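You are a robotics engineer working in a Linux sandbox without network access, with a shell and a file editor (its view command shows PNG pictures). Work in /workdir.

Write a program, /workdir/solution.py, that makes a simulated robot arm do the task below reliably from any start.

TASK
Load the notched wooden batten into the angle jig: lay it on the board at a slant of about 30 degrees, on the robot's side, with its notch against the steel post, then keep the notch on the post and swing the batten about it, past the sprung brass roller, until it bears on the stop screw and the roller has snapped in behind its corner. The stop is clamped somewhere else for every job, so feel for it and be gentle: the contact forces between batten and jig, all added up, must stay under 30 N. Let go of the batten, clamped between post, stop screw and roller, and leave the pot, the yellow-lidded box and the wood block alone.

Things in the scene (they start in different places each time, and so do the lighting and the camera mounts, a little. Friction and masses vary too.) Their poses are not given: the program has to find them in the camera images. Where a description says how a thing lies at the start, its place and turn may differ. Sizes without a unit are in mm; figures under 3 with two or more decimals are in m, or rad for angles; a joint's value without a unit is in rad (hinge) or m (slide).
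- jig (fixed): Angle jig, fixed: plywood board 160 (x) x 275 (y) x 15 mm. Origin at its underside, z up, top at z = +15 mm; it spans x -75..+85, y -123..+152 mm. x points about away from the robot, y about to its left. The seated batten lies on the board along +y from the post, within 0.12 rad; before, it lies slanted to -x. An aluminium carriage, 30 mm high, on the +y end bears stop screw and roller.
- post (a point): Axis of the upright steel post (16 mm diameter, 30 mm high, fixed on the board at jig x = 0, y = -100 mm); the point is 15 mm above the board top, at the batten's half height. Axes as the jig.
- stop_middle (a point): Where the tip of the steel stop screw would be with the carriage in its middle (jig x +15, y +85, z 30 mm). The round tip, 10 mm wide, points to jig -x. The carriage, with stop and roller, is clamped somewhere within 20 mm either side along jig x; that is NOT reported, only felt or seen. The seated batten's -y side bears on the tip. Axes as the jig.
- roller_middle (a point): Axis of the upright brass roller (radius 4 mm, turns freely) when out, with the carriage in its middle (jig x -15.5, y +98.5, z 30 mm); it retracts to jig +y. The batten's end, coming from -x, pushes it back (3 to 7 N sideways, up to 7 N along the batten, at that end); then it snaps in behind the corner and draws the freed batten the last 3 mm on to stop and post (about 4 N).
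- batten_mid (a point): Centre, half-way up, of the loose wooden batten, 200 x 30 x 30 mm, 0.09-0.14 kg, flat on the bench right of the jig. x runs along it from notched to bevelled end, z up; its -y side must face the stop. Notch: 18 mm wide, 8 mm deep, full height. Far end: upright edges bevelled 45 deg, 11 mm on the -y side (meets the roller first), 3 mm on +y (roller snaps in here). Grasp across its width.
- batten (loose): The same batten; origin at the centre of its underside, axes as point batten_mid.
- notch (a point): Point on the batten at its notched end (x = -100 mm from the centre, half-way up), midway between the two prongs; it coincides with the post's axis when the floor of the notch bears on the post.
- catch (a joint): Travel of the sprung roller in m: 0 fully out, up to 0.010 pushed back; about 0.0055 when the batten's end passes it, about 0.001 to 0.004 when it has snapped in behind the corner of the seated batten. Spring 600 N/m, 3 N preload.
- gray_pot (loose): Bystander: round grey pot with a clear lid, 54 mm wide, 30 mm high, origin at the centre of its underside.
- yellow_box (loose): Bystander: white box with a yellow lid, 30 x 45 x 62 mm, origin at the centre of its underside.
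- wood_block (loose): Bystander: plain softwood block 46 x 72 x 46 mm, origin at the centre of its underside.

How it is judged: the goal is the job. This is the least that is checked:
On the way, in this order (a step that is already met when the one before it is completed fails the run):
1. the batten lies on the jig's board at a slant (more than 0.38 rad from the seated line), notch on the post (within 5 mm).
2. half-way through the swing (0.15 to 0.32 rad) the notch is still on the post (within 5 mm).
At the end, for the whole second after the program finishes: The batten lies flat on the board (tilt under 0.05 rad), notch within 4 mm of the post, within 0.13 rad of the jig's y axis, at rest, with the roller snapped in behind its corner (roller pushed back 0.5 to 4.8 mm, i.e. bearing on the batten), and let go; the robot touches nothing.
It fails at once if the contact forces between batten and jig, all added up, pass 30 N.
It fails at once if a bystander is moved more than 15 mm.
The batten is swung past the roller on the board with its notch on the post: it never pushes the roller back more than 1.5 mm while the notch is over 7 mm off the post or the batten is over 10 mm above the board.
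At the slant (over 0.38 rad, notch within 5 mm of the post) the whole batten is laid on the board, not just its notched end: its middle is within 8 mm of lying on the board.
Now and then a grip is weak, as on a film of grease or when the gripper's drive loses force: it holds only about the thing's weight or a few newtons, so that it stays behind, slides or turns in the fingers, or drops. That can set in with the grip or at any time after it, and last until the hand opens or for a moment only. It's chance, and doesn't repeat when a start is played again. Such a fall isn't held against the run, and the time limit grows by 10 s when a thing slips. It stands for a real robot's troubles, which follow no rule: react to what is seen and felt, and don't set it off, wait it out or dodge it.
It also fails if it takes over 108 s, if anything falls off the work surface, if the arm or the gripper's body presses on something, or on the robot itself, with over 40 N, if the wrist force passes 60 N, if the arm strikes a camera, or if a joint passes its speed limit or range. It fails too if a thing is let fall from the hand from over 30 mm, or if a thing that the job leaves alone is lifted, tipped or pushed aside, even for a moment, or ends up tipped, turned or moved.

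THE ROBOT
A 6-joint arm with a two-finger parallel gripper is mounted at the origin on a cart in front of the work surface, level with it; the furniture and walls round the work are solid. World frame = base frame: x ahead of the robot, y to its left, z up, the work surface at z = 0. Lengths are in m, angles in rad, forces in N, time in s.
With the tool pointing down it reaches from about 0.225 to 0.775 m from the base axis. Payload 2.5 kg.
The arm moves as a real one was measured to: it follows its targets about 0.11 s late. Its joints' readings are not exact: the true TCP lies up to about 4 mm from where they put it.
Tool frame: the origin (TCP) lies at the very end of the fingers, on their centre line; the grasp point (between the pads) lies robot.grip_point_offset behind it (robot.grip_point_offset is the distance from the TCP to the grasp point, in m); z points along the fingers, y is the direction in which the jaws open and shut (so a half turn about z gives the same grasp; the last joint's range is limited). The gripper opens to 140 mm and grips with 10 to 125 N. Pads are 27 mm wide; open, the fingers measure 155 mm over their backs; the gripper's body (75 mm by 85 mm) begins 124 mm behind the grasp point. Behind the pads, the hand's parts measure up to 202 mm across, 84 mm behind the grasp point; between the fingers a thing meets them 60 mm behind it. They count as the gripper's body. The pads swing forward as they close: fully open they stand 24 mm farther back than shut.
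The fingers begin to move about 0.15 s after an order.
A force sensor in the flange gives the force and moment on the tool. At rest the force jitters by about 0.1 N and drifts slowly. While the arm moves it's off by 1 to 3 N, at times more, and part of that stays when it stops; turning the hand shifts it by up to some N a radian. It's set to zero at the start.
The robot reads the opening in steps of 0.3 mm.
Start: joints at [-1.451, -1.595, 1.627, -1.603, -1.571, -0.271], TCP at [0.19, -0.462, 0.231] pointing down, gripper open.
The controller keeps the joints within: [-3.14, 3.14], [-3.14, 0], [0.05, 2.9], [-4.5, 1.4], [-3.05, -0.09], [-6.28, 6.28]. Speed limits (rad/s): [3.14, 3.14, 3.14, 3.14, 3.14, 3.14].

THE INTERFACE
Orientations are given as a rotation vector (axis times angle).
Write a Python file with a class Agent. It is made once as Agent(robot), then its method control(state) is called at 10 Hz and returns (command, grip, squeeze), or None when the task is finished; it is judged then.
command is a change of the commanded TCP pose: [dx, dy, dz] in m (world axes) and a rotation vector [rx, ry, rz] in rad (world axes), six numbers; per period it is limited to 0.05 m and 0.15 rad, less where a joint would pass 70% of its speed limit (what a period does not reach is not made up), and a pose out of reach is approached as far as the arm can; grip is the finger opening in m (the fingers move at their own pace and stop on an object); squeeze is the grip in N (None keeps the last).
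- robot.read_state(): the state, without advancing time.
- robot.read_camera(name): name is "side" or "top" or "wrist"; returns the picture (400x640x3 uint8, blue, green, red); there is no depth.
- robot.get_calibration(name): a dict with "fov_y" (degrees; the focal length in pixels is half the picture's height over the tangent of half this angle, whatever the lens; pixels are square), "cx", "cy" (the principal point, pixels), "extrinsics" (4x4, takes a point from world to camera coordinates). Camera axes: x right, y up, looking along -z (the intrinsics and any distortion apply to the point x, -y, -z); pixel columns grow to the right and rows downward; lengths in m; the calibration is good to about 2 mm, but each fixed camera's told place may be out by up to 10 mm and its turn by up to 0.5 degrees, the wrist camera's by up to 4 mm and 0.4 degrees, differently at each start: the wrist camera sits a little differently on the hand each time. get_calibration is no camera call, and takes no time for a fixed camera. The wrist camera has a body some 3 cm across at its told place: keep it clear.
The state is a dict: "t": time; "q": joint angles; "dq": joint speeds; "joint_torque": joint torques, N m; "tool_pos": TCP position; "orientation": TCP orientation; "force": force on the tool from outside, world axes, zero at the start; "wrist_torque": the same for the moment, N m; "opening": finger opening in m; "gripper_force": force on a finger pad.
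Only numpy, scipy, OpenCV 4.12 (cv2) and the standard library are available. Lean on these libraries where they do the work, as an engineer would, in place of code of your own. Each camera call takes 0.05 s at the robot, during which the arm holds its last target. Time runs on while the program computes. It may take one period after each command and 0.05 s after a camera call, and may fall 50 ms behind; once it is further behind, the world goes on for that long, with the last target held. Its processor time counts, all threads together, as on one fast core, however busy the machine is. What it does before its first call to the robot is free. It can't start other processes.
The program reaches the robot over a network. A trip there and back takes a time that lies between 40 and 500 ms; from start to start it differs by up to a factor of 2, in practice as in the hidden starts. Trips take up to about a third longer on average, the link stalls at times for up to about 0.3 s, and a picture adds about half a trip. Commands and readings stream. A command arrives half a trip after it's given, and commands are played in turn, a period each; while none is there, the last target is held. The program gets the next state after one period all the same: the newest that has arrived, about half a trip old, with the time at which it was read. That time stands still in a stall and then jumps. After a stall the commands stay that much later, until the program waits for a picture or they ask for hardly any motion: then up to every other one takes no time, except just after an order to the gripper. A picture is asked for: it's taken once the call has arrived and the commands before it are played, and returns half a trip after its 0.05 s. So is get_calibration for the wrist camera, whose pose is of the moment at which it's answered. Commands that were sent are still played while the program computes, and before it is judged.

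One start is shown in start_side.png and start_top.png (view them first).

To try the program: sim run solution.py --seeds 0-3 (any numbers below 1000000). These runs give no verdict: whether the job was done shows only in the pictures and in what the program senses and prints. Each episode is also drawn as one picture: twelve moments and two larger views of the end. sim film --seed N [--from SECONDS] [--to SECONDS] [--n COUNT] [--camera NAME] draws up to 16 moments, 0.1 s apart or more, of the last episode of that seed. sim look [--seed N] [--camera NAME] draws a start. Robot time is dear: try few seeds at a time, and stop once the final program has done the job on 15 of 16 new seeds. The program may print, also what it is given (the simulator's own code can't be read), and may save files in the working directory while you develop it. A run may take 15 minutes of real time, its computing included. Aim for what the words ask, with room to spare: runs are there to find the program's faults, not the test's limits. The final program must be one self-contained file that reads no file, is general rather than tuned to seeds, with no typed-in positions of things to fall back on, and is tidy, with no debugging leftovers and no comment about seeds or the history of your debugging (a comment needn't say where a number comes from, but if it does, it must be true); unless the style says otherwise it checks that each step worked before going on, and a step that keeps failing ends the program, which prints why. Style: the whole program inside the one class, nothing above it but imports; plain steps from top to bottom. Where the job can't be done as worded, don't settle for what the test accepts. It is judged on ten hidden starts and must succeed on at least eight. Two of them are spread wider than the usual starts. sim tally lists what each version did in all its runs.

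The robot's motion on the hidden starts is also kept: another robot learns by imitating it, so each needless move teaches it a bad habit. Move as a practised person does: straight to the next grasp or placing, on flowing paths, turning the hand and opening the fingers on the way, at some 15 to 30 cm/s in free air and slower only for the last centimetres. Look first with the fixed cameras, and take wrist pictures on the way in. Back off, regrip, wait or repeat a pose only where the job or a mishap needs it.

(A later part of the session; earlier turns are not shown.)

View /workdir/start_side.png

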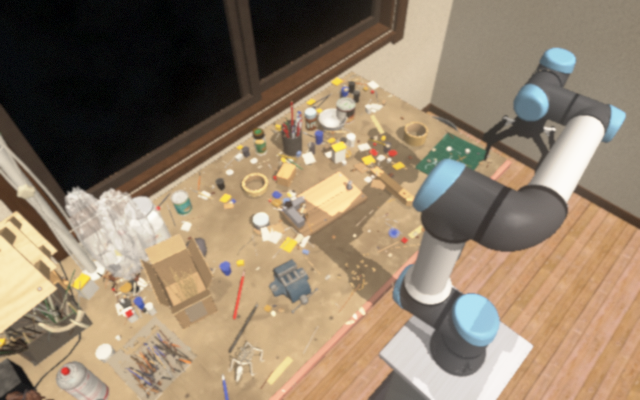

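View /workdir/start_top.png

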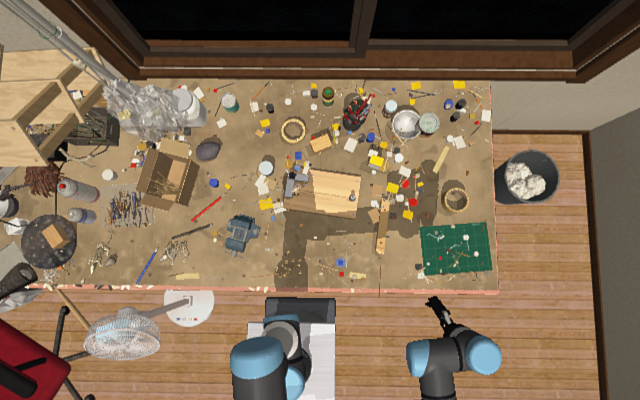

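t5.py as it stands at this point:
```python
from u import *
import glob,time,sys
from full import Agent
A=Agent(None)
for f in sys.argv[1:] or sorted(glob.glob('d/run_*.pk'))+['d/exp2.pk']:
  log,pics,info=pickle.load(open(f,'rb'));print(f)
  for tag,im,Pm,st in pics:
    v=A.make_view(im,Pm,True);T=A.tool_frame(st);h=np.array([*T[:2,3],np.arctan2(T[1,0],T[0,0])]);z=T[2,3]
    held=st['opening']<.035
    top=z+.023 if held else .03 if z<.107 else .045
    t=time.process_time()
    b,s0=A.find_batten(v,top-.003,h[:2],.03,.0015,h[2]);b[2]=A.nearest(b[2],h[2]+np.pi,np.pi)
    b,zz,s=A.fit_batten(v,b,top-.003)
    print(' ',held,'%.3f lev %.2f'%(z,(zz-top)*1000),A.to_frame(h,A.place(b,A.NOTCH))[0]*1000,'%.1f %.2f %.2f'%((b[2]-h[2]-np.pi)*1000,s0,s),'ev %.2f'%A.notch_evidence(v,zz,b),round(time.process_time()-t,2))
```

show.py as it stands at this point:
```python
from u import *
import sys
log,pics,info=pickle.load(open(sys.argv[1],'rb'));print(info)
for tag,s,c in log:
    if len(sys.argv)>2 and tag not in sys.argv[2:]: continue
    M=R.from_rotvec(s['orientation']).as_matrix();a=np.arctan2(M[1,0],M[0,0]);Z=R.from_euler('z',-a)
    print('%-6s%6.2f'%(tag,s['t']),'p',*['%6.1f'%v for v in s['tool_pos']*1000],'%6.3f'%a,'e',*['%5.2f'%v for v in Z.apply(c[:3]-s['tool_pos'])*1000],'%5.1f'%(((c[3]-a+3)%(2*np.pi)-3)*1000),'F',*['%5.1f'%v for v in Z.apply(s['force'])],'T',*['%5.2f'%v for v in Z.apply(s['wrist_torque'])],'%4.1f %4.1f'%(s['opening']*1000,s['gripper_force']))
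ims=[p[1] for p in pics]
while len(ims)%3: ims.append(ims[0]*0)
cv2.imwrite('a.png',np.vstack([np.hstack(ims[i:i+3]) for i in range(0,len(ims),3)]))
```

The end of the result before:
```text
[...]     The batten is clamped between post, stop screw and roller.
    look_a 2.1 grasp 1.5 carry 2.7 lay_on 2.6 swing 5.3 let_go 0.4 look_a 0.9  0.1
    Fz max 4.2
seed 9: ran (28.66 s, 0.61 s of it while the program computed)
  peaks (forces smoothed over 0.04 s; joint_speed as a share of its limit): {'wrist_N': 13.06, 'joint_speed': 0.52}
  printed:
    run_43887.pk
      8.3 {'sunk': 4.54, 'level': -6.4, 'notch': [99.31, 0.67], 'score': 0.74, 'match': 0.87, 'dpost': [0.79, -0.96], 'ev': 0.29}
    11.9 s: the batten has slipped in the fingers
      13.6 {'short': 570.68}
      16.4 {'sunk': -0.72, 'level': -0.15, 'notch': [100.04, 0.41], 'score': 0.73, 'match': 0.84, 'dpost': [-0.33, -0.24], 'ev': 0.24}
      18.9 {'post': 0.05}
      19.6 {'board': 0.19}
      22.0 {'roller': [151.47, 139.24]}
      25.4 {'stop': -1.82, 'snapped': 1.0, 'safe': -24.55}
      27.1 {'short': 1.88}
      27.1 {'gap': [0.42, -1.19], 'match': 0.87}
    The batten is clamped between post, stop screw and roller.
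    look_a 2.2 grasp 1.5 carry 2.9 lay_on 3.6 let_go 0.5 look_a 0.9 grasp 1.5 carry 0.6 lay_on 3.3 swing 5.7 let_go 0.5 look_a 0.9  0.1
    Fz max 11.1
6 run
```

```bash
cd /workdir; python3 t5.py d/run_43856.pk d/run_42118.pk d/run_43887.pk; python3 show.py d/run_43856.pk carry lay_on swing | cut -c1-140;  python3 show.py d/run_42118.pk  carry lay_on | cut -c1-140 | head -85
```

View /workdir/a.png

```text
d/run_43856.pk
  False 0.100 lev -1.85 [97.8733  2.9918] 14.4 1.02 0.80 ev 0.54 0.04
  True 0.059 lev -5.95 [100.0058   0.231 ] -1.3 0.63 0.57 ev 0.19 0.04
  False 0.115 lev 0.42 [99.8488 -0.1499] 5.0 0.97 0.79 ev 0.79 0.03
d/run_42118.pk
  False 0.100 lev -1.28 [103.0099  -4.0816] 0.9 0.83 0.50 ev -0.13 0.03
  True 0.059 lev -6.28 [100.4711   0.6332] 2.1 0.57 0.51 ev 0.45 0.05
  False 0.115 lev 0.42 [100.0345   0.3367] 4.1 0.95 0.73 ev 0.60 0.04
  True 0.059 lev -2.40 [102.5072  -0.3571] 49.5 0.47 0.38 ev 0.07 0.04
  False 0.115 lev 0.55 [100.0263   0.4707] 9.2 0.93 0.73 ev 0.59 0.04
  True 0.059 lev -1.44 [100.7709   0.1673] 0.0 0.56 0.47 ev 0.40 0.04
  False 0.115 lev 1.22 [100.3953  -0.4565] 2.9 0.78 0.61 ev 0.30 0.04
d/run_43887.pk
  False 0.100 lev -0.83 [109.0855   5.7622] 8.0 0.93 0.74 ev 1.14 0.03
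  True 0.059 lev -6.47 [99.3142  0.7252] 3.3 0.84 0.74 ev 0.29 0.04
  False 0.115 lev -0.03 [99.9906  0.1198] 3.9 0.93 0.71 ev 0.72 0.04
  True 0.059 lev -0.12 [100.0008   0.3123] 2.3 0.85 0.73 ev 0.24 0.04
  False 0.115 lev 0.99 [100.3261  -0.4479] 1.8 0.88 0.70 ev 1.01 0.03
{'jig': array([ 0.6106, -0.0729, -0.0933])}
carry   4.97 p  509.0 -300.8    7.3 -2.477 e  0.04 -0.24  0.44   0.0 F  -1.7   3.0   2.9 T  0.23  0.11  0.00 28.1 41.3
carry   5.09 p  509.0 -300.8    7.3 -2.477 e  0.04 -0.25  6.23   0.0 F  -2.0   2.8   3.8 T  0.19  0.10  0.00 28.1 41.3
carry   5.17 p  509.0 -300.8    7.3 -2.477 e  0.03 -0.25 18.88   0.0 F  -1.8   2.8   3.6 T  0.20  0.11 -0.01 28.1 41.3
carry   5.28 p  508.9 -300.8    7.3 -2.477 e  0.01 -0.12 35.67   0.0 F  -1.9   3.1  -0.1 T  0.22  0.11 -0.00 28.1 41.0
carry   5.38 p  508.6 -300.5    8.9 -2.477 e -0.04  0.25 50.97   0.0 F  -2.2   2.6  -2.0 T  0.16  0.10  0.01 28.1 41.0
carry   5.47 p  508.5 -300.4   13.9 -2.477 e -0.50 -0.04 58.61   3.3 F  -1.6   2.8  -3.2 T  0.15  0.05 -0.04 28.1 41.0
carry   5.58 p  508.6 -300.5   28.0 -2.477 e -4.17 -3.43 50.33  30.8 F  -2.5   3.3  -2.7 T  0.17  0.06 -0.03 28.1 41.0
carry   5.68 p  508.8 -300.7   44.1 -2.477 e -13.10 -11.58 34.91  97.6 F  -1.5   3.3  -1.0 T  0.17  0.10 -0.01 28.1 41.0
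carry   5.79 p  509.0 -300.7   59.2 -2.476 e -27.24 -24.30 19.75 203.2 F  -0.8   2.9  -0.9 T  0.12  0.00 -0.03 28.1 41.0
carry   5.87 p  509.0 -300.1   67.9 -2.473 e -44.49 -39.17 11.14 330.3 F  -0.6   3.0   0.5 T  0.19  0.01 -0.00 28.1 41.0
carry   5.99 p  510.1 -294.7   76.8 -2.441 e -59.89 -49.48  2.22 431.9 F  -0.5   3.5   0.6 T  0.27 -0.02 -0.02 28.1 41.0
carry   6.08 p  511.8 -284.6   78.5 -2.384 e -73.72 -54.03  0.50 508.6 F  -0.4   3.7  -0.9 T  0.24 -0.11 -0.03 28.1 41.0
carry   6.19 p  515.3 -265.7   78.8 -2.277 e -83.12 -48.23  0.15 535.5 F   1.0   3.5  -1.2 T  0.20 -0.06 -0.02 28.1 41.0
carry   6.28 p  519.1 -245.7   78.9 -2.164 e -91.27 -40.00  0.12 556.0 F   0.2   1.3  -0.8 T  0.16 -0.03 -0.06 28.1 41.0
carry   6.39 p  523.7 -220.5   78.9 -2.022 e -94.38 -26.22  0.09 547.1 F  -0.7   1.2  -1.8 T  0.05  0.04 -0.00 28.1 41.0
carry   6.49 p  528.1 -196.9   78.9 -1.888 e -96.47 -13.37 -0.40 544.1 F   0.4   2.8  -1.8 T  0.12  0.02 -0.03 28.1 41.0
carry   6.59 p  532.4 -173.4   78.9 -1.755 e -92.47 -0.39 -3.85 516.6 F  -0.4   1.3  -0.9 T  0.10 -0.04 -0.06 28.1 41.0
carry   6.69 p  536.8 -149.9   79.0 -1.621 e -79.85 10.34 -9.95 449.8 F  -0.8   0.5   0.2 T  0.06 -0.04 -0.03 28.1 41.0
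carry   6.79 p  541.1 -126.4   78.9 -1.488 e -59.51 15.92 -15.94 344.2 F   1.4   0.0  -1.8 T  0.07 -0.05 -0.06 28.1 41.0
carry   6.88 p  544.9 -105.8   78.2 -1.371 e -38.29 15.13 -18.76 230.4 F  -1.0   1.8  -1.7 T  0.06  0.06 -0.02 28.1 41.1
carry   6.97 p  547.9  -89.5   76.0 -1.279 e -22.01 11.05 -16.98 138.4 F  -0.7   1.0  -1.6 T  0.10  0.14 -0.02 28.1 41.0
lay_on  7.08 p  550.4  -74.6   70.4 -1.195 e -8.08  4.98 -11.42  54.4 F  -0.3  -0.2  -0.6 T  0.08  0.12 -0.02 29.5  9.5
lay_on  7.19 p  551.7  -67.1   63.8 -1.152 e -1.41  1.17 -5.21  12.0 F  -0.3   0.1  -0.5 T  0.04  0.05 -0.02 27.5 46.5
lay_on  7.69 p  552.0  -65.2   58.9 -1.141 e  0.76  0.14 -3.54  -0.0 F   0.4  -0.5  -1.2 T -0.04 -0.05 -0.01 27.5 46.5
lay_on  7.79 p  552.0  -65.2   58.9 -1.141 e  2.03  0.29 -10.15   0.0 F   0.7  -0.6  -0.6 T -0.05 -0.04 -0.00 27.5 46.5
lay_on  7.89 p  552.1  -65.3   58.7 -1.141 e  3.48  0.47 -17.85   0.0 F   0.5  -0.5  -0.9 T -0.05 -0.03 -0.01 27.5 46.5
lay_on  7.98 p  552.3  -65.6   57.2 -1.141 e  4.40  0.53 -22.98   0.0 F   0.2  -0.1  -0.8 T -0.03  0.00 -0.02 27.5 46.5
lay_on  8.07 p  552.7  -66.1   53.8 -1.140 e  4.44  0.46 -22.80  -0.0 F   0.7   0.5  -0.1 T  0.01 -0.00 -0.01 27.5 46.5
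lay_on  8.10 p  552.9  -66.4   51.8 -1.140 e  5.03  0.45 -21.49  -0.0 F  -0.3   0.3  -0.3 T  0.00  0.03  0.00 27.5 46.5
lay_on  8.28 p  554.1  -68.5   38.7 -1.141 e  4.54  0.24 -8.94  -0.0 F   0.5   0.1  -1.4 T -0.01 -0.05 -0.01 27.5 46.5
lay_on  8.38 p  554.3  -69.1   34.9 -1.141 e  6.53  0.30 -5.76   0.1 F   1.3   0.3  -1.6 T  0.01 -0.06 -0.04 27.5 46.5
lay_on  8.48 p  554.8  -69.7   32.2 -1.141 e  8.42  0.10 -3.85   0.0 F   0.3   0.5  -0.8 T  0.03 -0.01 -0.02 27.5 46.5
lay_on  8.57 p  555.0  -70.3   30.8 -1.141 e  9.69  0.11 -2.94  -0.0 F   0.4   0.9  -0.8 T  0.04 -0.00 -0.03 27.5 46.5
lay_on  8.66 p  555.6  -71.4   30.1 -1.140 e  9.28  0.07 -2.48  -0.0 F  -0.1   0.3  -0.7 T  0.04  0.02 -0.02 27.5 46.5
lay_on  8.78 p  556.8  -73.9   29.3 -1.140 e  6.64  0.05 -1.71  -0.0 F   0.3   0.2  -0.4 T -0.02 -0.00 -0.01 27.5 46.5
lay_on  8.88 p  557.8  -76.0   28.7 -1.140 e  4.29  0.05 -1.07  -0.0 F   0.4   0.2  -0.2 T  0.00 -0.04 -0.02 27.5 46.5
lay_on  8.99 p  558.8  -78.3   28.0 -1.141 e  1.79  0.06 -0.48   0.0 F   0.8  -0.4  -0.7 T -0.01 -0.04 -0.01 27.5 46.5
lay_on  9.07 p  559.2  -79.2   27.7 -1.141 e  0.20  0.04 -0.39   0.1 F  -0.2  -0.2   0.4 T  0.01  0.21  0.01 27.5 46.6
lay_on  9.19 p  559.5  -79.7   27.6 -1.140 e -0.34 -0.02  0.10  -0.0 F  -1.6   0.3   2.1 T -0.04  0.69  0.00 27.5 46.8
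swing   9.28 p  559.5  -79.7   27.6 -1.140 e -0.37  0.58  0.11  -6.1 F  -1.9  -0.0   2.0 T -0.08  0.78  0.01 27.5 46.8
swing   9.28 p  559.5  -79.7   27.6 -1.140 e -0.37  1.79  0.11 -18.1 F  -1.9  -0.0   2.0 T -0.08  0.78  0.01 27.5 46.8
swing   9.49 p  559.5  -79.5   27.5 -1.140 e -0.16  3.57  0.17 -36.1 F   0.5   0.1   2.8 T -0.04  0.07  0.01 27.5 46.8
swing   9.55 p  559.5  -79.5   27.6 -1.141 e  0.01  6.00  0.08 -60.0 F   0.4   0.1   1.7 T  0.01 -0.04 -0.02 27.5 46.8
swing   9.69 p  559.7  -79.2   27.7 -1.145 e  0.36  8.65 -0.01 -85.2 F   0.2   0.0   1.2 T -0.14  0.11  0.02 27.5 46.7
swing   9.79 p  560.6  -78.8   27.7 -1.155 e  0.58 10.67 -0.01 -105.2 F   0.6   0.2   0.9 T -0.12  0.12  0.01 27.5 46.7
swing   9.88 p  562.0  -78.2   27.7 -1.170 e  0.78 12.25 -0.00 -120.8 F  -0.3  -0.9   0.8 T -0.17  0.12  0.03 27.5 46.7
swing   9.98 p  564.0  -77.4   27.7 -1.191 e  0.87 13.11 -0.00 -129.4 F   0.6  -0.3   0.4 T -0.18  0.08  0.01 27.5 46.7
swing  10.08 p  566.5  -76.4   27.7 -1.218 e  0.90 13.38 -0.00 -132.2 F   1.0  -0.8   0.5 T -0.17  0.09  0.01 27.5 46.7
swing  10.19 p  569.6  -75.3   27.7 -1.250 e  0.87 13.17  0.00 -130.3 F   0.4  -0.1   0.6 T -0.15  0.12  0.03 27.5 46.7
swing  10.29 p  572.5  -74.4   27.7 -1.280 e  0.82 12.75  0.01 -126.1 F   0.6  -0.7  -0.2 T -0.17  0.09  0.01 27.5 46.7
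swing  10.37 p  574.7  -73.8   27.7 -1.303 e  0.78 12.43  0.00 -122.9 F   0.6  -0.5   0.7 T -0.18  0.11  0.02 27.5 46.7
swing  10.49 p  578.3  -72.8   27.7 -1.340 e  0.53 10.12  0.01 -99.8 F  -0.8  -0.1   0.1 T -0.18  0.15  0.05 27.5 46.7
swing  10.57 p  580.8  -72.3   27.7 -1.365 e  0.40  8.70  0.01 -85.7 F   0.7  -0.0  -0.1 T -0.16  0.06 -0.01 27.5 46.7
swing  10.68 p  583.5  -71.8   27.7 -1.392 e  0.28  6.94  0.03 -68.3 F   0.3   0.0   0.6 T -0.12  0.10  0.01 27.5 46.7
swing  10.73 p  584.9  -71.5   27.7 -1.406 e  0.26  6.56  0.03 -64.7 F   0.6   0.6   1.1 T -0.12  0.06 -0.01 27.5 46.7
swing  10.87 p  587.3  -71.2   27.7 -1.431 e  0.18  5.11  0.03 -50.2 F   0.4   0.0   0.5 T -0.11  0.08  0.02 27.5 46.7
swing  10.99 p  588.7  -71.2   27.6 -1.446 e -0.07  4.78  0.10 -44.3 F   3.1  -2.9   1.1 T -1.22 -0.72  0.28 27.5 46.7
swing  11.08 p  589.5  -71.3   27.6 -1.456 e -0.20  4.96  0.12 -44.5 F   2.9  -2.9   1.7 T -1.40 -0.80  0.33 27.5 46.8
swing  11.17 p  590.5  -71.2   27.6 -1.465 e -0.20  5.03  0.10 -45.9 F   3.0  -1.4  -0.3 T -0.79 -0.84  0.14 27.5 46.6
swing  11.28 p  591.8  -71.1   27.6 -1.477 e -0.20  4.68  0.05 -44.0 F   2.7  -0.8  -0.6 T -0.45 -0.78 -0.01 27.5 46.6
swing  11.38 p  592.8  -71.0   27.7 -1.487 e -0.21  4.33  0.04 -40.7 F   2.4  -0.4  -0.4 T -0.50 -0.76 -0.00 27.5 46.6
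swing  11.49 p  593.9  -70.9   27.7 -1.498 e -0.23  3.66  0.04 -33.9 F   2.3  -1.2   0.0 T -0.58 -0.76  0.02 27.5 46.6
swing  11.59 p  594.9  -70.8   27.6 -1.508 e -0.25  2.90  0.04 -26.4 F   2.0  -0.5   0.4 T -0.58 -0.72  0.04 27.5 46.7
swing  11.68 p  595.8  -70.8   27.6 -1.517 e -0.26  2.14  0.05 -18.8 F   2.9  -0.8   0.7 T -0.55 -0.73  0.03 27.5 46.7
swing  11.77 p  596.5  -70.8   27.6 -1.523 e -0.26  1.54  0.05 -13.0 F   2.5  -2.0   0.4 T -0.67 -0.74  0.04 27.5 46.7
swing  11.88 p  597.1  -70.8   27.6 -1.530 e -0.26  0.96  0.05  -7.2 F   2.9  -1.7   0.7 T -0.65 -0.74  0.05 27.5 46.7
swing  11.99 p  597.5  -70.8   27.6 -1.533 e -0.25  0.79  0.05  -5.4 F   2.5  -1.4   0.6 T -0.65 -0.67  0.05 27.5 46.7
swing  12.07 p  597.6  -70.8   27.6 -1.535 e -0.23  0.79  0.06  -5.5 F   2.2  -1.3   0.2 T -0.65 -0.67  0.04 27.5 46.7
swing  12.18 p  597.7  -70.8   27.6 -1.536 e -0.22  0.83  0.05  -5.8 F   2.6  -1.2   0.4 T -0.67 -0.65  0.04 27.5 46.7
swing  12.28 p  597.8  -70.8   27.6 -1.537 e -0.21  0.88  0.06  -6.2 F   2.4  -1.3   0.6 T -0.69 -0.62  0.04 27.5 46.7
swing  12.37 p  597.9  -70.8   27.6 -1.538 e -0.19  0.88  0.06  -6.3 F   2.3  -1.3   0.4 T -0.67 -0.58  0.05 27.5 46.7
swing  12.47 p  598.1  -70.8   27.6 -1.539 e -0.18  0.86  0.06  -5.9 F   2.0  -1.4   0.5 T -0.73 -0.55  0.02 27.5 46.7
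swing  12.57 p  598.2  -70.8   27.6 -1.541 e -0.16  0.85  0.06  -5.8 F   2.0  -2.1   0.4 T -0.72 -0.52  0.04 27.5 46.7
swing  12.69 p  598.4  -70.8   27.6 -1.543 e -0.16  0.85  0.07  -5.8 F   2.1  -1.6   0.6 T -0.71 -0.50  0.04 27.5 46.7
swing  12.78 p  598.5  -70.8   27.6 -1.544 e -0.14  0.87  0.07  -6.0 F   2.1  -1.8   0.9 T -0.74 -0.46  0.04 27.5 46.7
swing  12.83 p  598.6  -70.8   27.6 -1.544 e -0.12  0.91  0.07  -6.4 F   1.8  -1.7   0.9 T -0.75 -0.44  0.03 27.5 46.7
swing  12.98 p  598.8  -70.8   27.6 -1.546 e -0.11  0.84  0.07  -5.8 F   1.6  -1.5   0.8 T -0.63 -0.40  0.01 27.5 46.7
swing  13.09 p  599.0  -70.8   27.6 -1.548 e -0.10  0.80  0.07  -5.7 F   1.4  -0.9   0.2 T -0.51 -0.37 -0.04 27.5 46.7
swing  13.18 p  599.1  -70.8   27.6 -1.549 e -0.08  0.78  0.06  -5.9 F   1.9  -0.3  -0.6 T -0.30 -0.36 -0.11 27.5 46.6
swing  13.29 p  599.3  -70.8   27.6 -1.551 e -0.07  0.74  0.06  -5.9 F   1.7  -0.0  -0.6 T -0.16 -0.34 -0.18 27.5 46.6
swing  13.37 p  599.4  -70.8   27.6 -1.552 e -0.05  0.73  0.06  -6.1 F   1.7   1.0  -1.1 T -0.04 -0.32 -0.24 27.5 46.6
swing  13.49 p  599.7  -70.8   27.6 -1.553 e -0.04  0.62  0.06  -5.8 F   1.8   1.0  -1.5 T  0.12 -0.29 -0.24 27.5 46.5
swing  13.59 p  599.8  -70.8   27.6 -1.555 e -0.02  0.69  0.06  -5.8 F   1.1  -0.2  -0.3 T -0.23 -0.23 -0.16 27.5 46.6
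swing  13.69 p  599.8  -70.8   27.6 -1.556 e -0.01  0.77  0.06  -5.9 F   1.5  -1.3   0.1 T -0.56 -0.21 -0.06 27.5 46.7
swing  13.78 p  599.9  -70.8   27.6 -1.557 e  0.00  0.86  0.07  -6.1 F   1.1  -1.7   0.9 T -0.84 -0.16  0.04 27.5 46.7
swing  13.86 p  599.9  -70.8   27.6 -1.558 e  0.02  0.93  0.08  -6.3 F   1.2  -2.2   0.7 T -1.04 -0.14  0.11 27.5 46.8
swing  13.98 p  600.0  -70.8   27.6 -1.560 e  0.03  1.00  0.10  -6.0 F   1.2  -3.3   1.8 T -1.42 -0.12  0.24 27.5 46.9
{'jig': array([ 0.5099, -0.085 , -0.1056])}
carry   5.33 p  552.3 -373.4    7.2 -2.344 e -0.00 -0.15  0.50   0.0 F   2.1   1.2   4.1 T -0.05 -0.05  0.00 28.1 41.8
carry   5.47 p  552.3 -373.4    7.2 -2.344 e -0.00 -0.16  6.28   0.0 F   1.7   1.2   2.6 T -0.02 -0.07  0.00 28.1 41.6
carry   5.56 p  552.3 -373.4    7.2 -2.344 e -0.00 -0.16 18.92   0.0 F   1.9   1.2   2.6 T -0.01 -0.06  0.00 28.1 41.6
carry   5.65 p  552.3 -373.4    7.2 -2.344 e -0.00 -0.16 35.77   0.0 F   2.1   1.2   3.0 T -0.02 -0.05  0.01 28.1 41.6
carry   5.76 p  552.2 -373.2    7.4 -2.344 e  0.00  0.03 52.48   0.0 F   1.6   1.3  -0.5 T  0.03 -0.05 -0.00 28.1 41.3
carry   5.85 p  552.0 -373.1    9.5 -2.344 e -0.29 -0.33 62.96   2.4 F   2.0   0.8  -0.7 T  0.01 -0.05 -0.01 29.5  8.9
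carry   5.92 p  551.9 -373.0   14.6 -2.344 e -2.74 -5.01 63.70  22.9 F   1.8   1.0  -2.6 T  0.01 -0.04 -0.01 27.5 46.5
carry   6.00 p  552.0 -373.1   23.1 -2.344 e -8.65 -16.72 55.86  72.5 F   1.6   1.5  -2.1 T  0.01 -0.04  0.00 27.5 46.5
carry   6.14 p  552.2 -373.2   45.5 -2.344 e -18.05 -35.46 33.53 151.3 F   2.5   0.4  -1.5 T  0.02 -0.05 -0.01 27.5 46.5
carry   6.22 p  552.3 -373.2   58.8 -2.343 e -29.53 -58.18 20.24 247.5 F   2.0   0.7  -0.3 T  0.03 -0.06 -0.00 27.5 46.5
carry   6.35 p  551.5 -371.0   73.0 -2.334 e -41.12 -78.99  5.99 337.3 F   2.1   2.2   0.2 T  0.08 -0.08 -0.00 27.5 46.5
carry   6.43 p  549.6 -365.5   77.3 -2.311 e -52.70 -95.73  1.70 413.8 F   1.4   2.7   0.5 T  0.17 -0.11 -0.01 27.5 46.5
carry   6.56 p  543.6 -348.1   78.8 -2.241 e -63.41 -98.31  0.24 443.7 F   1.8   1.4  -0.3 T  0.15 -0.11  0.01 27.5 46.5
carry   6.67 p  536.0 -325.3   78.9 -2.151 e -73.28 -93.85  0.08 452.1 F   1.6   1.0   0.3 T  0.07 -0.07 -0.00 27.5 46.5
carry   6.75 p  529.3 -305.3   79.0 -2.071 e -83.86 -91.51 -0.01 471.7 F   3.7   1.0  -0.8 T  0.05 -0.05  0.00 27.5 46.5
carry   6.85 p  521.0 -280.7   79.1 -1.973 e -92.51 -82.94 -0.07 472.5 F   2.7   1.9  -0.5 T  0.01 -0.05 -0.00 27.5 46.5
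carry   6.94 p  513.3 -258.0   79.1 -1.882 e -101.39 -75.52 -0.10 480.9 F   3.2   0.4  -0.1 T  0.02 -0.05 -0.01 27.5 46.6
carry   7.04 p  504.9 -233.3   79.1 -1.783 e -107.80 -64.78 -0.57 478.5 F   0.8  -0.6   0.3 T  0.02 -0.04  0.01 27.5 46.6
carry   7.15 p  495.9 -206.5   79.1 -1.675 e -107.25 -49.69 -4.01 449.8 F   2.1  -0.7   0.2 T  0.00 -0.02 -0.01 27.5 46.6
carry   7.26 p  486.8 -179.7   79.1 -1.568 e -97.51 -33.04 -10.09 391.9 F   1.1   0.8  -0.4 T  0.01 -0.02 -0.00 27.5 46.6
carry   7.36 p  478.4 -155.0   79.1 -1.468 e -80.09 -18.61 -16.16 313.1 F  -0.3   1.2  -1.3 T -0.02 -0.01  0.00 27.5 46.6
carry   7.47 p  469.4 -128.5   78.8 -1.362 e -54.52 -6.80 -19.35 209.4 F   1.2   0.1  -0.9 T -0.03  0.07  0.00 27.5 46.6
carry   7.56 p  462.6 -108.4   77.2 -1.281 e -33.60 -1.57 -18.17 128.4 F  -0.2   0.7  -0.1 T -0.01  0.09  0.01 27.5 46.6
lay_on  7.64 p  457.6  -93.9   73.8 -1.223 e -18.31  0.12 -14.76  70.3 F  -0.3   1.6  -1.1 T  0.01  0.09  0.01 27.5 46.6
lay_on  7.76 p  453.2  -81.5   67.0 -1.173 e -5.20  0.27 -8.19  20.6 F  -0.9  -0.1  -1.3 T -0.01  0.13 -0.00 27.5 46.6
lay_on  8.30 p  451.4  -76.6   58.9 -1.153 e  0.06  0.05 -1.43   0.0 F   0.2  -0.3  -1.0 T -0.03  0.00 -0.01 27.5 46.6
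lay_on  8.42 p  451.4  -76.6   58.9 -1.153 e  0.06  0.04 -4.56   0.0 F   0.1  -0.0  -0.8 T -0.02 -0.01 -0.00 27.5 46.6
lay_on  8.53 p  451.4  -76.6   58.9 -1.153 e  0.05  0.04 -9.17   0.0 F   0.0  -0.1  -0.7 T -0.01 -0.02 -0.01 27.5 46.6
lay_on  8.62 p  451.4  -76.6   58.7 -1.153 e  0.04  0.03 -14.13   0.0 F   0.2  -0.2  -0.4 T -0.01 -0.01 -0.00 27.5 46.6
lay_on  8.67 p  451.4  -76.6   58.4 -1.153 e  0.03  0.02 -18.89   0.0 F   0.4  -0.3  -0.5 T -0.01 -0.01 -0.01 27.5 46.6
lay_on  8.83 p  451.5  -76.6   54.6 -1.153 e -0.01 -0.02 -19.78  -0.0 F  -0.5   0.1  -0.8 T -0.01 -0.01  0.01 27.5 46.6
lay_on  8.94 p  451.4  -76.6   50.2 -1.153 e  0.06  0.04 -18.42  -0.0 F  -0.2  -0.4  -0.4 T -0.01 -0.01  0.01 27.5 46.6
lay_on  9.04 p  451.4  -76.6   45.7 -1.153 e  0.06  0.05 -15.33   0.0 F  -0.7   0.2  -0.1 T -0.01  0.02  0.01 27.5 46.6
lay_on  9.12 p  451.4  -76.6   41.9 -1.153 e  0.04  0.03 -11.66   0.0 F   0.3  -0.0  -1.6 T -0.02 -0.01  0.00 27.5 46.6
lay_on  9.21 p  451.4  -76.6   38.0 -1.153 e  0.05  0.04 -7.74   0.0 F  -0.1   0.1  -1.5 T  0.01 -0.02 -0.00 27.5 46.6
lay_on  9.33 p  451.4  -76.6   33.8 -1.153 e  0.06  0.05 -3.52   0.0 F   0.4  -0.3  -1.3 T -0.02 -0.00  0.00 27.5 46.6
lay_on  9.43 p  451.4  -76.6   31.4 -1.153 e  0.10  0.08 -1.18   0.0 F  -0.3  -0.9  -1.2 T -0.02 -0.00  0.00 27.5 46.6
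lay_on  9.53 p  451.4  -76.5   30.4 -1.153 e  0.11  0.09 -0.48   0.0 F  -0.3  -0.9  -0.4 T -0.03 -0.00 -0.00 27.5 46.6
lay_on  9.62 p  451.4  -76.6   30.2 -1.153 e  0.08  0.06 -0.50   0.0 F  -0.6  -0.6  -0.2 T -0.02  0.01  0.00 27.5 46.6
lay_on  9.72 p  451.4  -76.6   30.2 -1.153 e  0.06  0.05 -0.64  -0.0 F  -0.8  -0.5  -0.2 T -0.01  0.00  0.00 27.5 46.6
lay_on  9.79 p  451.4  -76.6   30.2 -1.153 e  0.06  0.05 -0.74   0.0 F  -0.5  -0.3  -0.4 T -0.02  0.00  0.00 27.5 46.6
lay_on  9.88 p  451.4  -76.6   30.1 -1.153 e  0.06  0.04 -0.79   0.0 F  -0.4  -0.2  -0.1 T -0.01  0.00 -0.00 27.5 46.6
lay_on 10.03 p  451.4  -76.6   29.8 -1.153 e  0.05  0.04 -0.64   0.0 F  -0.3  -0.4  -0.1 T -0.01  0.01  0.00 27.5 46.6
lay_on 10.11 p  451.4  -76.6   29.6 -1.153 e  0.06  0.05 -0.64   0.0 F  -0.7  -0.1  -0.1 T -0.01  0.00  0.00 27.5 46.6
lay_on 10.21 p  451.4  -76.6   29.5 -1.153 e  0.06  0.05 -0.64   0.0 F  -0.8  -0.5  -0.4 T -0.00  0.00  0.00 27.5 46.6
lay_on 10.33 p  451.4  -76.6   29.3 -1.153 e  0.06  0.05 -0.67   0.0 F  -0.9  -0.2  -0.6 T -0.02  0.01 -0.00 27.5 46.6
lay_on 10.42 p  451.4  -76.6   29.2 -1.153 e  0.06  0.05 -0.70   0.0 F  -0.9  -0.2  -0.1 T -0.01  0.00  0.01 27.5 46.6
lay_on 10.53 p  451.4  -76.6   29.1 -1.153 e  0.06  0.05 -0.68  -0.0 F  -0.5  -0.2  -0.6 T -0.01  0.00 -0.00 27.5 46.6
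lay_on 10.62 p  451.4  -76.6   28.9 -1.153 e  0.06  0.05 -0.66   0.0 F  -0.8   0.0  -0.4 T -0.01  0.02 -0.00 27.5 46.6
lay_on 10.73 p  451.4  -76.6   28.7 -1.153 e  0.06  0.05 -0.65   0.0 F  -0.3   0.1  -0.5 T -0.02  0.00 -0.00 27.5 46.6
lay_on 10.83 p  451.4  -76.6   28.6 -1.153 e  0.06  0.05 -0.66   0.0 F  -0.6  -0.1  -0.1 T -0.01  0.02  0.00 27.5 46.6
lay_on 10.93 p  451.4  -76.6   28.4 -1.153 e  0.05  0.04 -0.68  -0.0 F  -0.9   0.1  -0.5 T -0.00  0.01  0.01 27.5 46.6
lay_on 11.03 p  451.4  -76.6   28.3 -1.153 e  0.06  0.04 -0.68   0.0 F  -0.6   0.3  -0.7 T -0.00  0.02  0.01 27.5 46.6
lay_on 11.14 p  451.4  -76.6   28.1 -1.153 e  0.06  0.04 -0.65  -0.0 F  -0.5   0.5  -1.0 T -0.01  0.01  0.00 27.5 46.6
lay_on 11.22 p  451.4  -76.6   27.9 -1.153 e  0.06  0.04 -0.67   0.0 F  -0.5   0.0  -0.4 T -0.01  0.00  0.01 27.5 46.6
lay_on 11.33 p  451.4  -76.6   27.8 -1.153 e  0.06  0.05 -0.66   0.0 F  -0.0   0.1  -0.4 T -0.00  0.00  0.00 27.5 46.6
lay_on 11.37 p  451.4  -76.6   27.7 -1.153 e  0.06  0.05 -0.73   0.0 F  -0.2   0.1  -0.6 T -0.00  0.00  0.02 27.5 46.6
lay_on 11.37 p  451.4  -76.6   27.7 -1.153 e  0.06  0.05 -0.80   0.0 F  -0.2   0.1  -0.6 T -0.00  0.00  0.02 27.5 46.6
lay_on 11.60 p  451.4  -76.6   27.4 -1.153 e  0.06  0.04 -0.62   0.0 F   0.6   0.3  -0.4 T -0.01 -0.02 -0.00 27.5 46.6
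lay_on 11.68 p  451.4  -76.6   27.3 -1.153 e  0.06  0.05 -0.67   0.0 F   0.5   0.3  -0.5 T  0.00 -0.01  0.00 27.5 46.6
lay_on 11.83 p  451.4  -76.6   27.1 -1.153 e  0.05  0.05 -0.66  -0.0 F   0.4   0.6  -0.8 T -0.00 -0.02 -0.00 27.5 46.6
lay_on 11.93 p  451.4  -76.6   27.0 -1.153 e  0.06  0.05 -0.67   0.0 F   0.4   0.7  -0.8 T -0.01 -0.01 -0.00 27.5 46.6
lay_on 12.04 p  451.4  -76.6   26.8 -1.153 e  0.06  0.05 -0.68   0.0 F   0.2   0.5  -1.1 T -0.01 -0.01 -0.01 27.5 46.6
lay_on 12.10 p  451.4  -76.6   26.7 -1.153 e  0.06  0.04 -0.72   0.0 F   0.5   0.4  -0.9 T -0.00 -0.02 -0.00 27.5 46.6
lay_on 12.20 p  451.4  -76.6   26.6 -1.153 e  0.05  0.04 -0.70  -0.0 F   0.5   0.2  -0.1 T -0.07  0.02  0.01 27.5 46.6
lay_on 12.33 p  451.5  -76.6   26.5 -1.153 e -0.01  0.02 -0.71  -0.0 F   0.2  -0.2   3.0 T -0.35  0.30  0.04 27.5 46.9
carry  16.06 p  451.7  -76.7   22.2 -1.148 e -0.12 -0.16  0.72   0.0 F   3.5   1.3   4.3 T  0.47 -0.82  0.00 28.1 39.8
carry  16.23 p  451.8  -76.7   22.2 -1.148 e -0.17 -0.20  7.20  -0.0 F  -0.6  -0.3   3.8 T  0.05  0.10 -0.00 28.1 40.2
carry  16.32 p  451.7  -76.7   22.2 -1.148 e -0.12 -0.12 18.34  -0.0 F  -0.2   0.3   0.1 T  0.15 -0.05  0.01 29.2 17.2
carry  16.43 p  451.6  -76.7   22.1 -1.148 e -0.07 -0.06 29.51  -2.2 F   0.1   0.2   0.8 T  0.09 -0.06  0.00 29.8  4.0
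carry  16.51 p  451.5  -76.6   22.3 -1.148 e -0.01  0.02 35.83  -4.4 F  -0.5  -0.1   0.2 T  0.02 -0.01  0.00 29.8  3.9
carry  16.62 p  451.3  -76.6   25.1 -1.148 e  0.10  0.11 33.90  -4.4 F   0.3  -0.4  -1.2 T  0.00  0.00 -0.00 29.8  3.7
lay_on 16.73 p  451.4  -76.6   33.4 -1.148 e  0.07  0.09 25.57  -4.4 F  -0.1   0.6  -0.6 T -0.01  0.01  0.00 29.8  3.0
carry  20.63 p  451.3  -76.9   22.3 -1.139 e -0.20 -0.22  0.64  -0.0 F   0.8   0.2   1.6 T  0.09 -0.11  0.00 28.1 39.9
carry  20.81 p  451.3  -77.0   22.3 -1.139 e -0.21 -0.21  7.17  -0.0 F  -0.1   0.1   3.9 T  0.07  0.05 -0.02 28.1 40.2
carry  20.88 p  451.3  -77.0   22.3 -1.139 e -0.21 -0.22 18.23  -0.0 F  -0.2   0.1   4.0 T  0.06  0.07 -0.01 28.1 40.2
carry  21.01 p  451.3  -76.9   22.3 -1.139 e -0.23  0.03 29.29  -7.0 F  -0.1   0.5   3.5 T  0.11 -0.01  0.00 28.1 40.2
carry  21.07 p  451.2  -76.9   22.3 -1.139 e -0.11  0.41 35.78 -14.0 F   0.5  -0.3  -0.9 T -0.01 -0.00 -0.01 28.1 39.8
carry  21.19 p  450.8  -76.7   25.1 -1.139 e  0.15  0.66 33.94 -14.0 F   0.3  -0.2  -0.7 T -0.01 -0.02 -0.01 28.1 39.8
lay_on 21.30 p  450.9  -76.8   33.4 -1.139 e  0.13  0.63 25.62 -13.9 F  -0.5   0.4  -2.0 T -0.02  0.02 -0.00 28.1 39.8
lay_on 21.39 p  451.1  -76.7   43.1 -1.141 e  0.10  0.42 15.59 -11.3 F  -0.2   0.5  -1.2 T -0.01 -0.01 -0.00 28.1 39.8
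lay_on 22.01 p  451.4  -76.6   58.9 -1.153 e  0.58  0.15 -2.92   0.0 F  -0.4   0.4  -1.6 T -0.01  0.02  0.01 28.1 39.8
lay_on 22.02 p  451.4  -76.6   58.9 -1.153 e  1.57  0.35 -8.50   0.0 F  -0.5   0.3  -1.3 T -0.01  0.00  0.00 28.1 39.8
lay_on 22.21 p  451.4  -76.6   58.9 -1.153 e  2.79  0.59 -15.47   0.0 F  -0.1   0.3  -1.4 T -0.02  0.01  0.01 28.1 39.8
```

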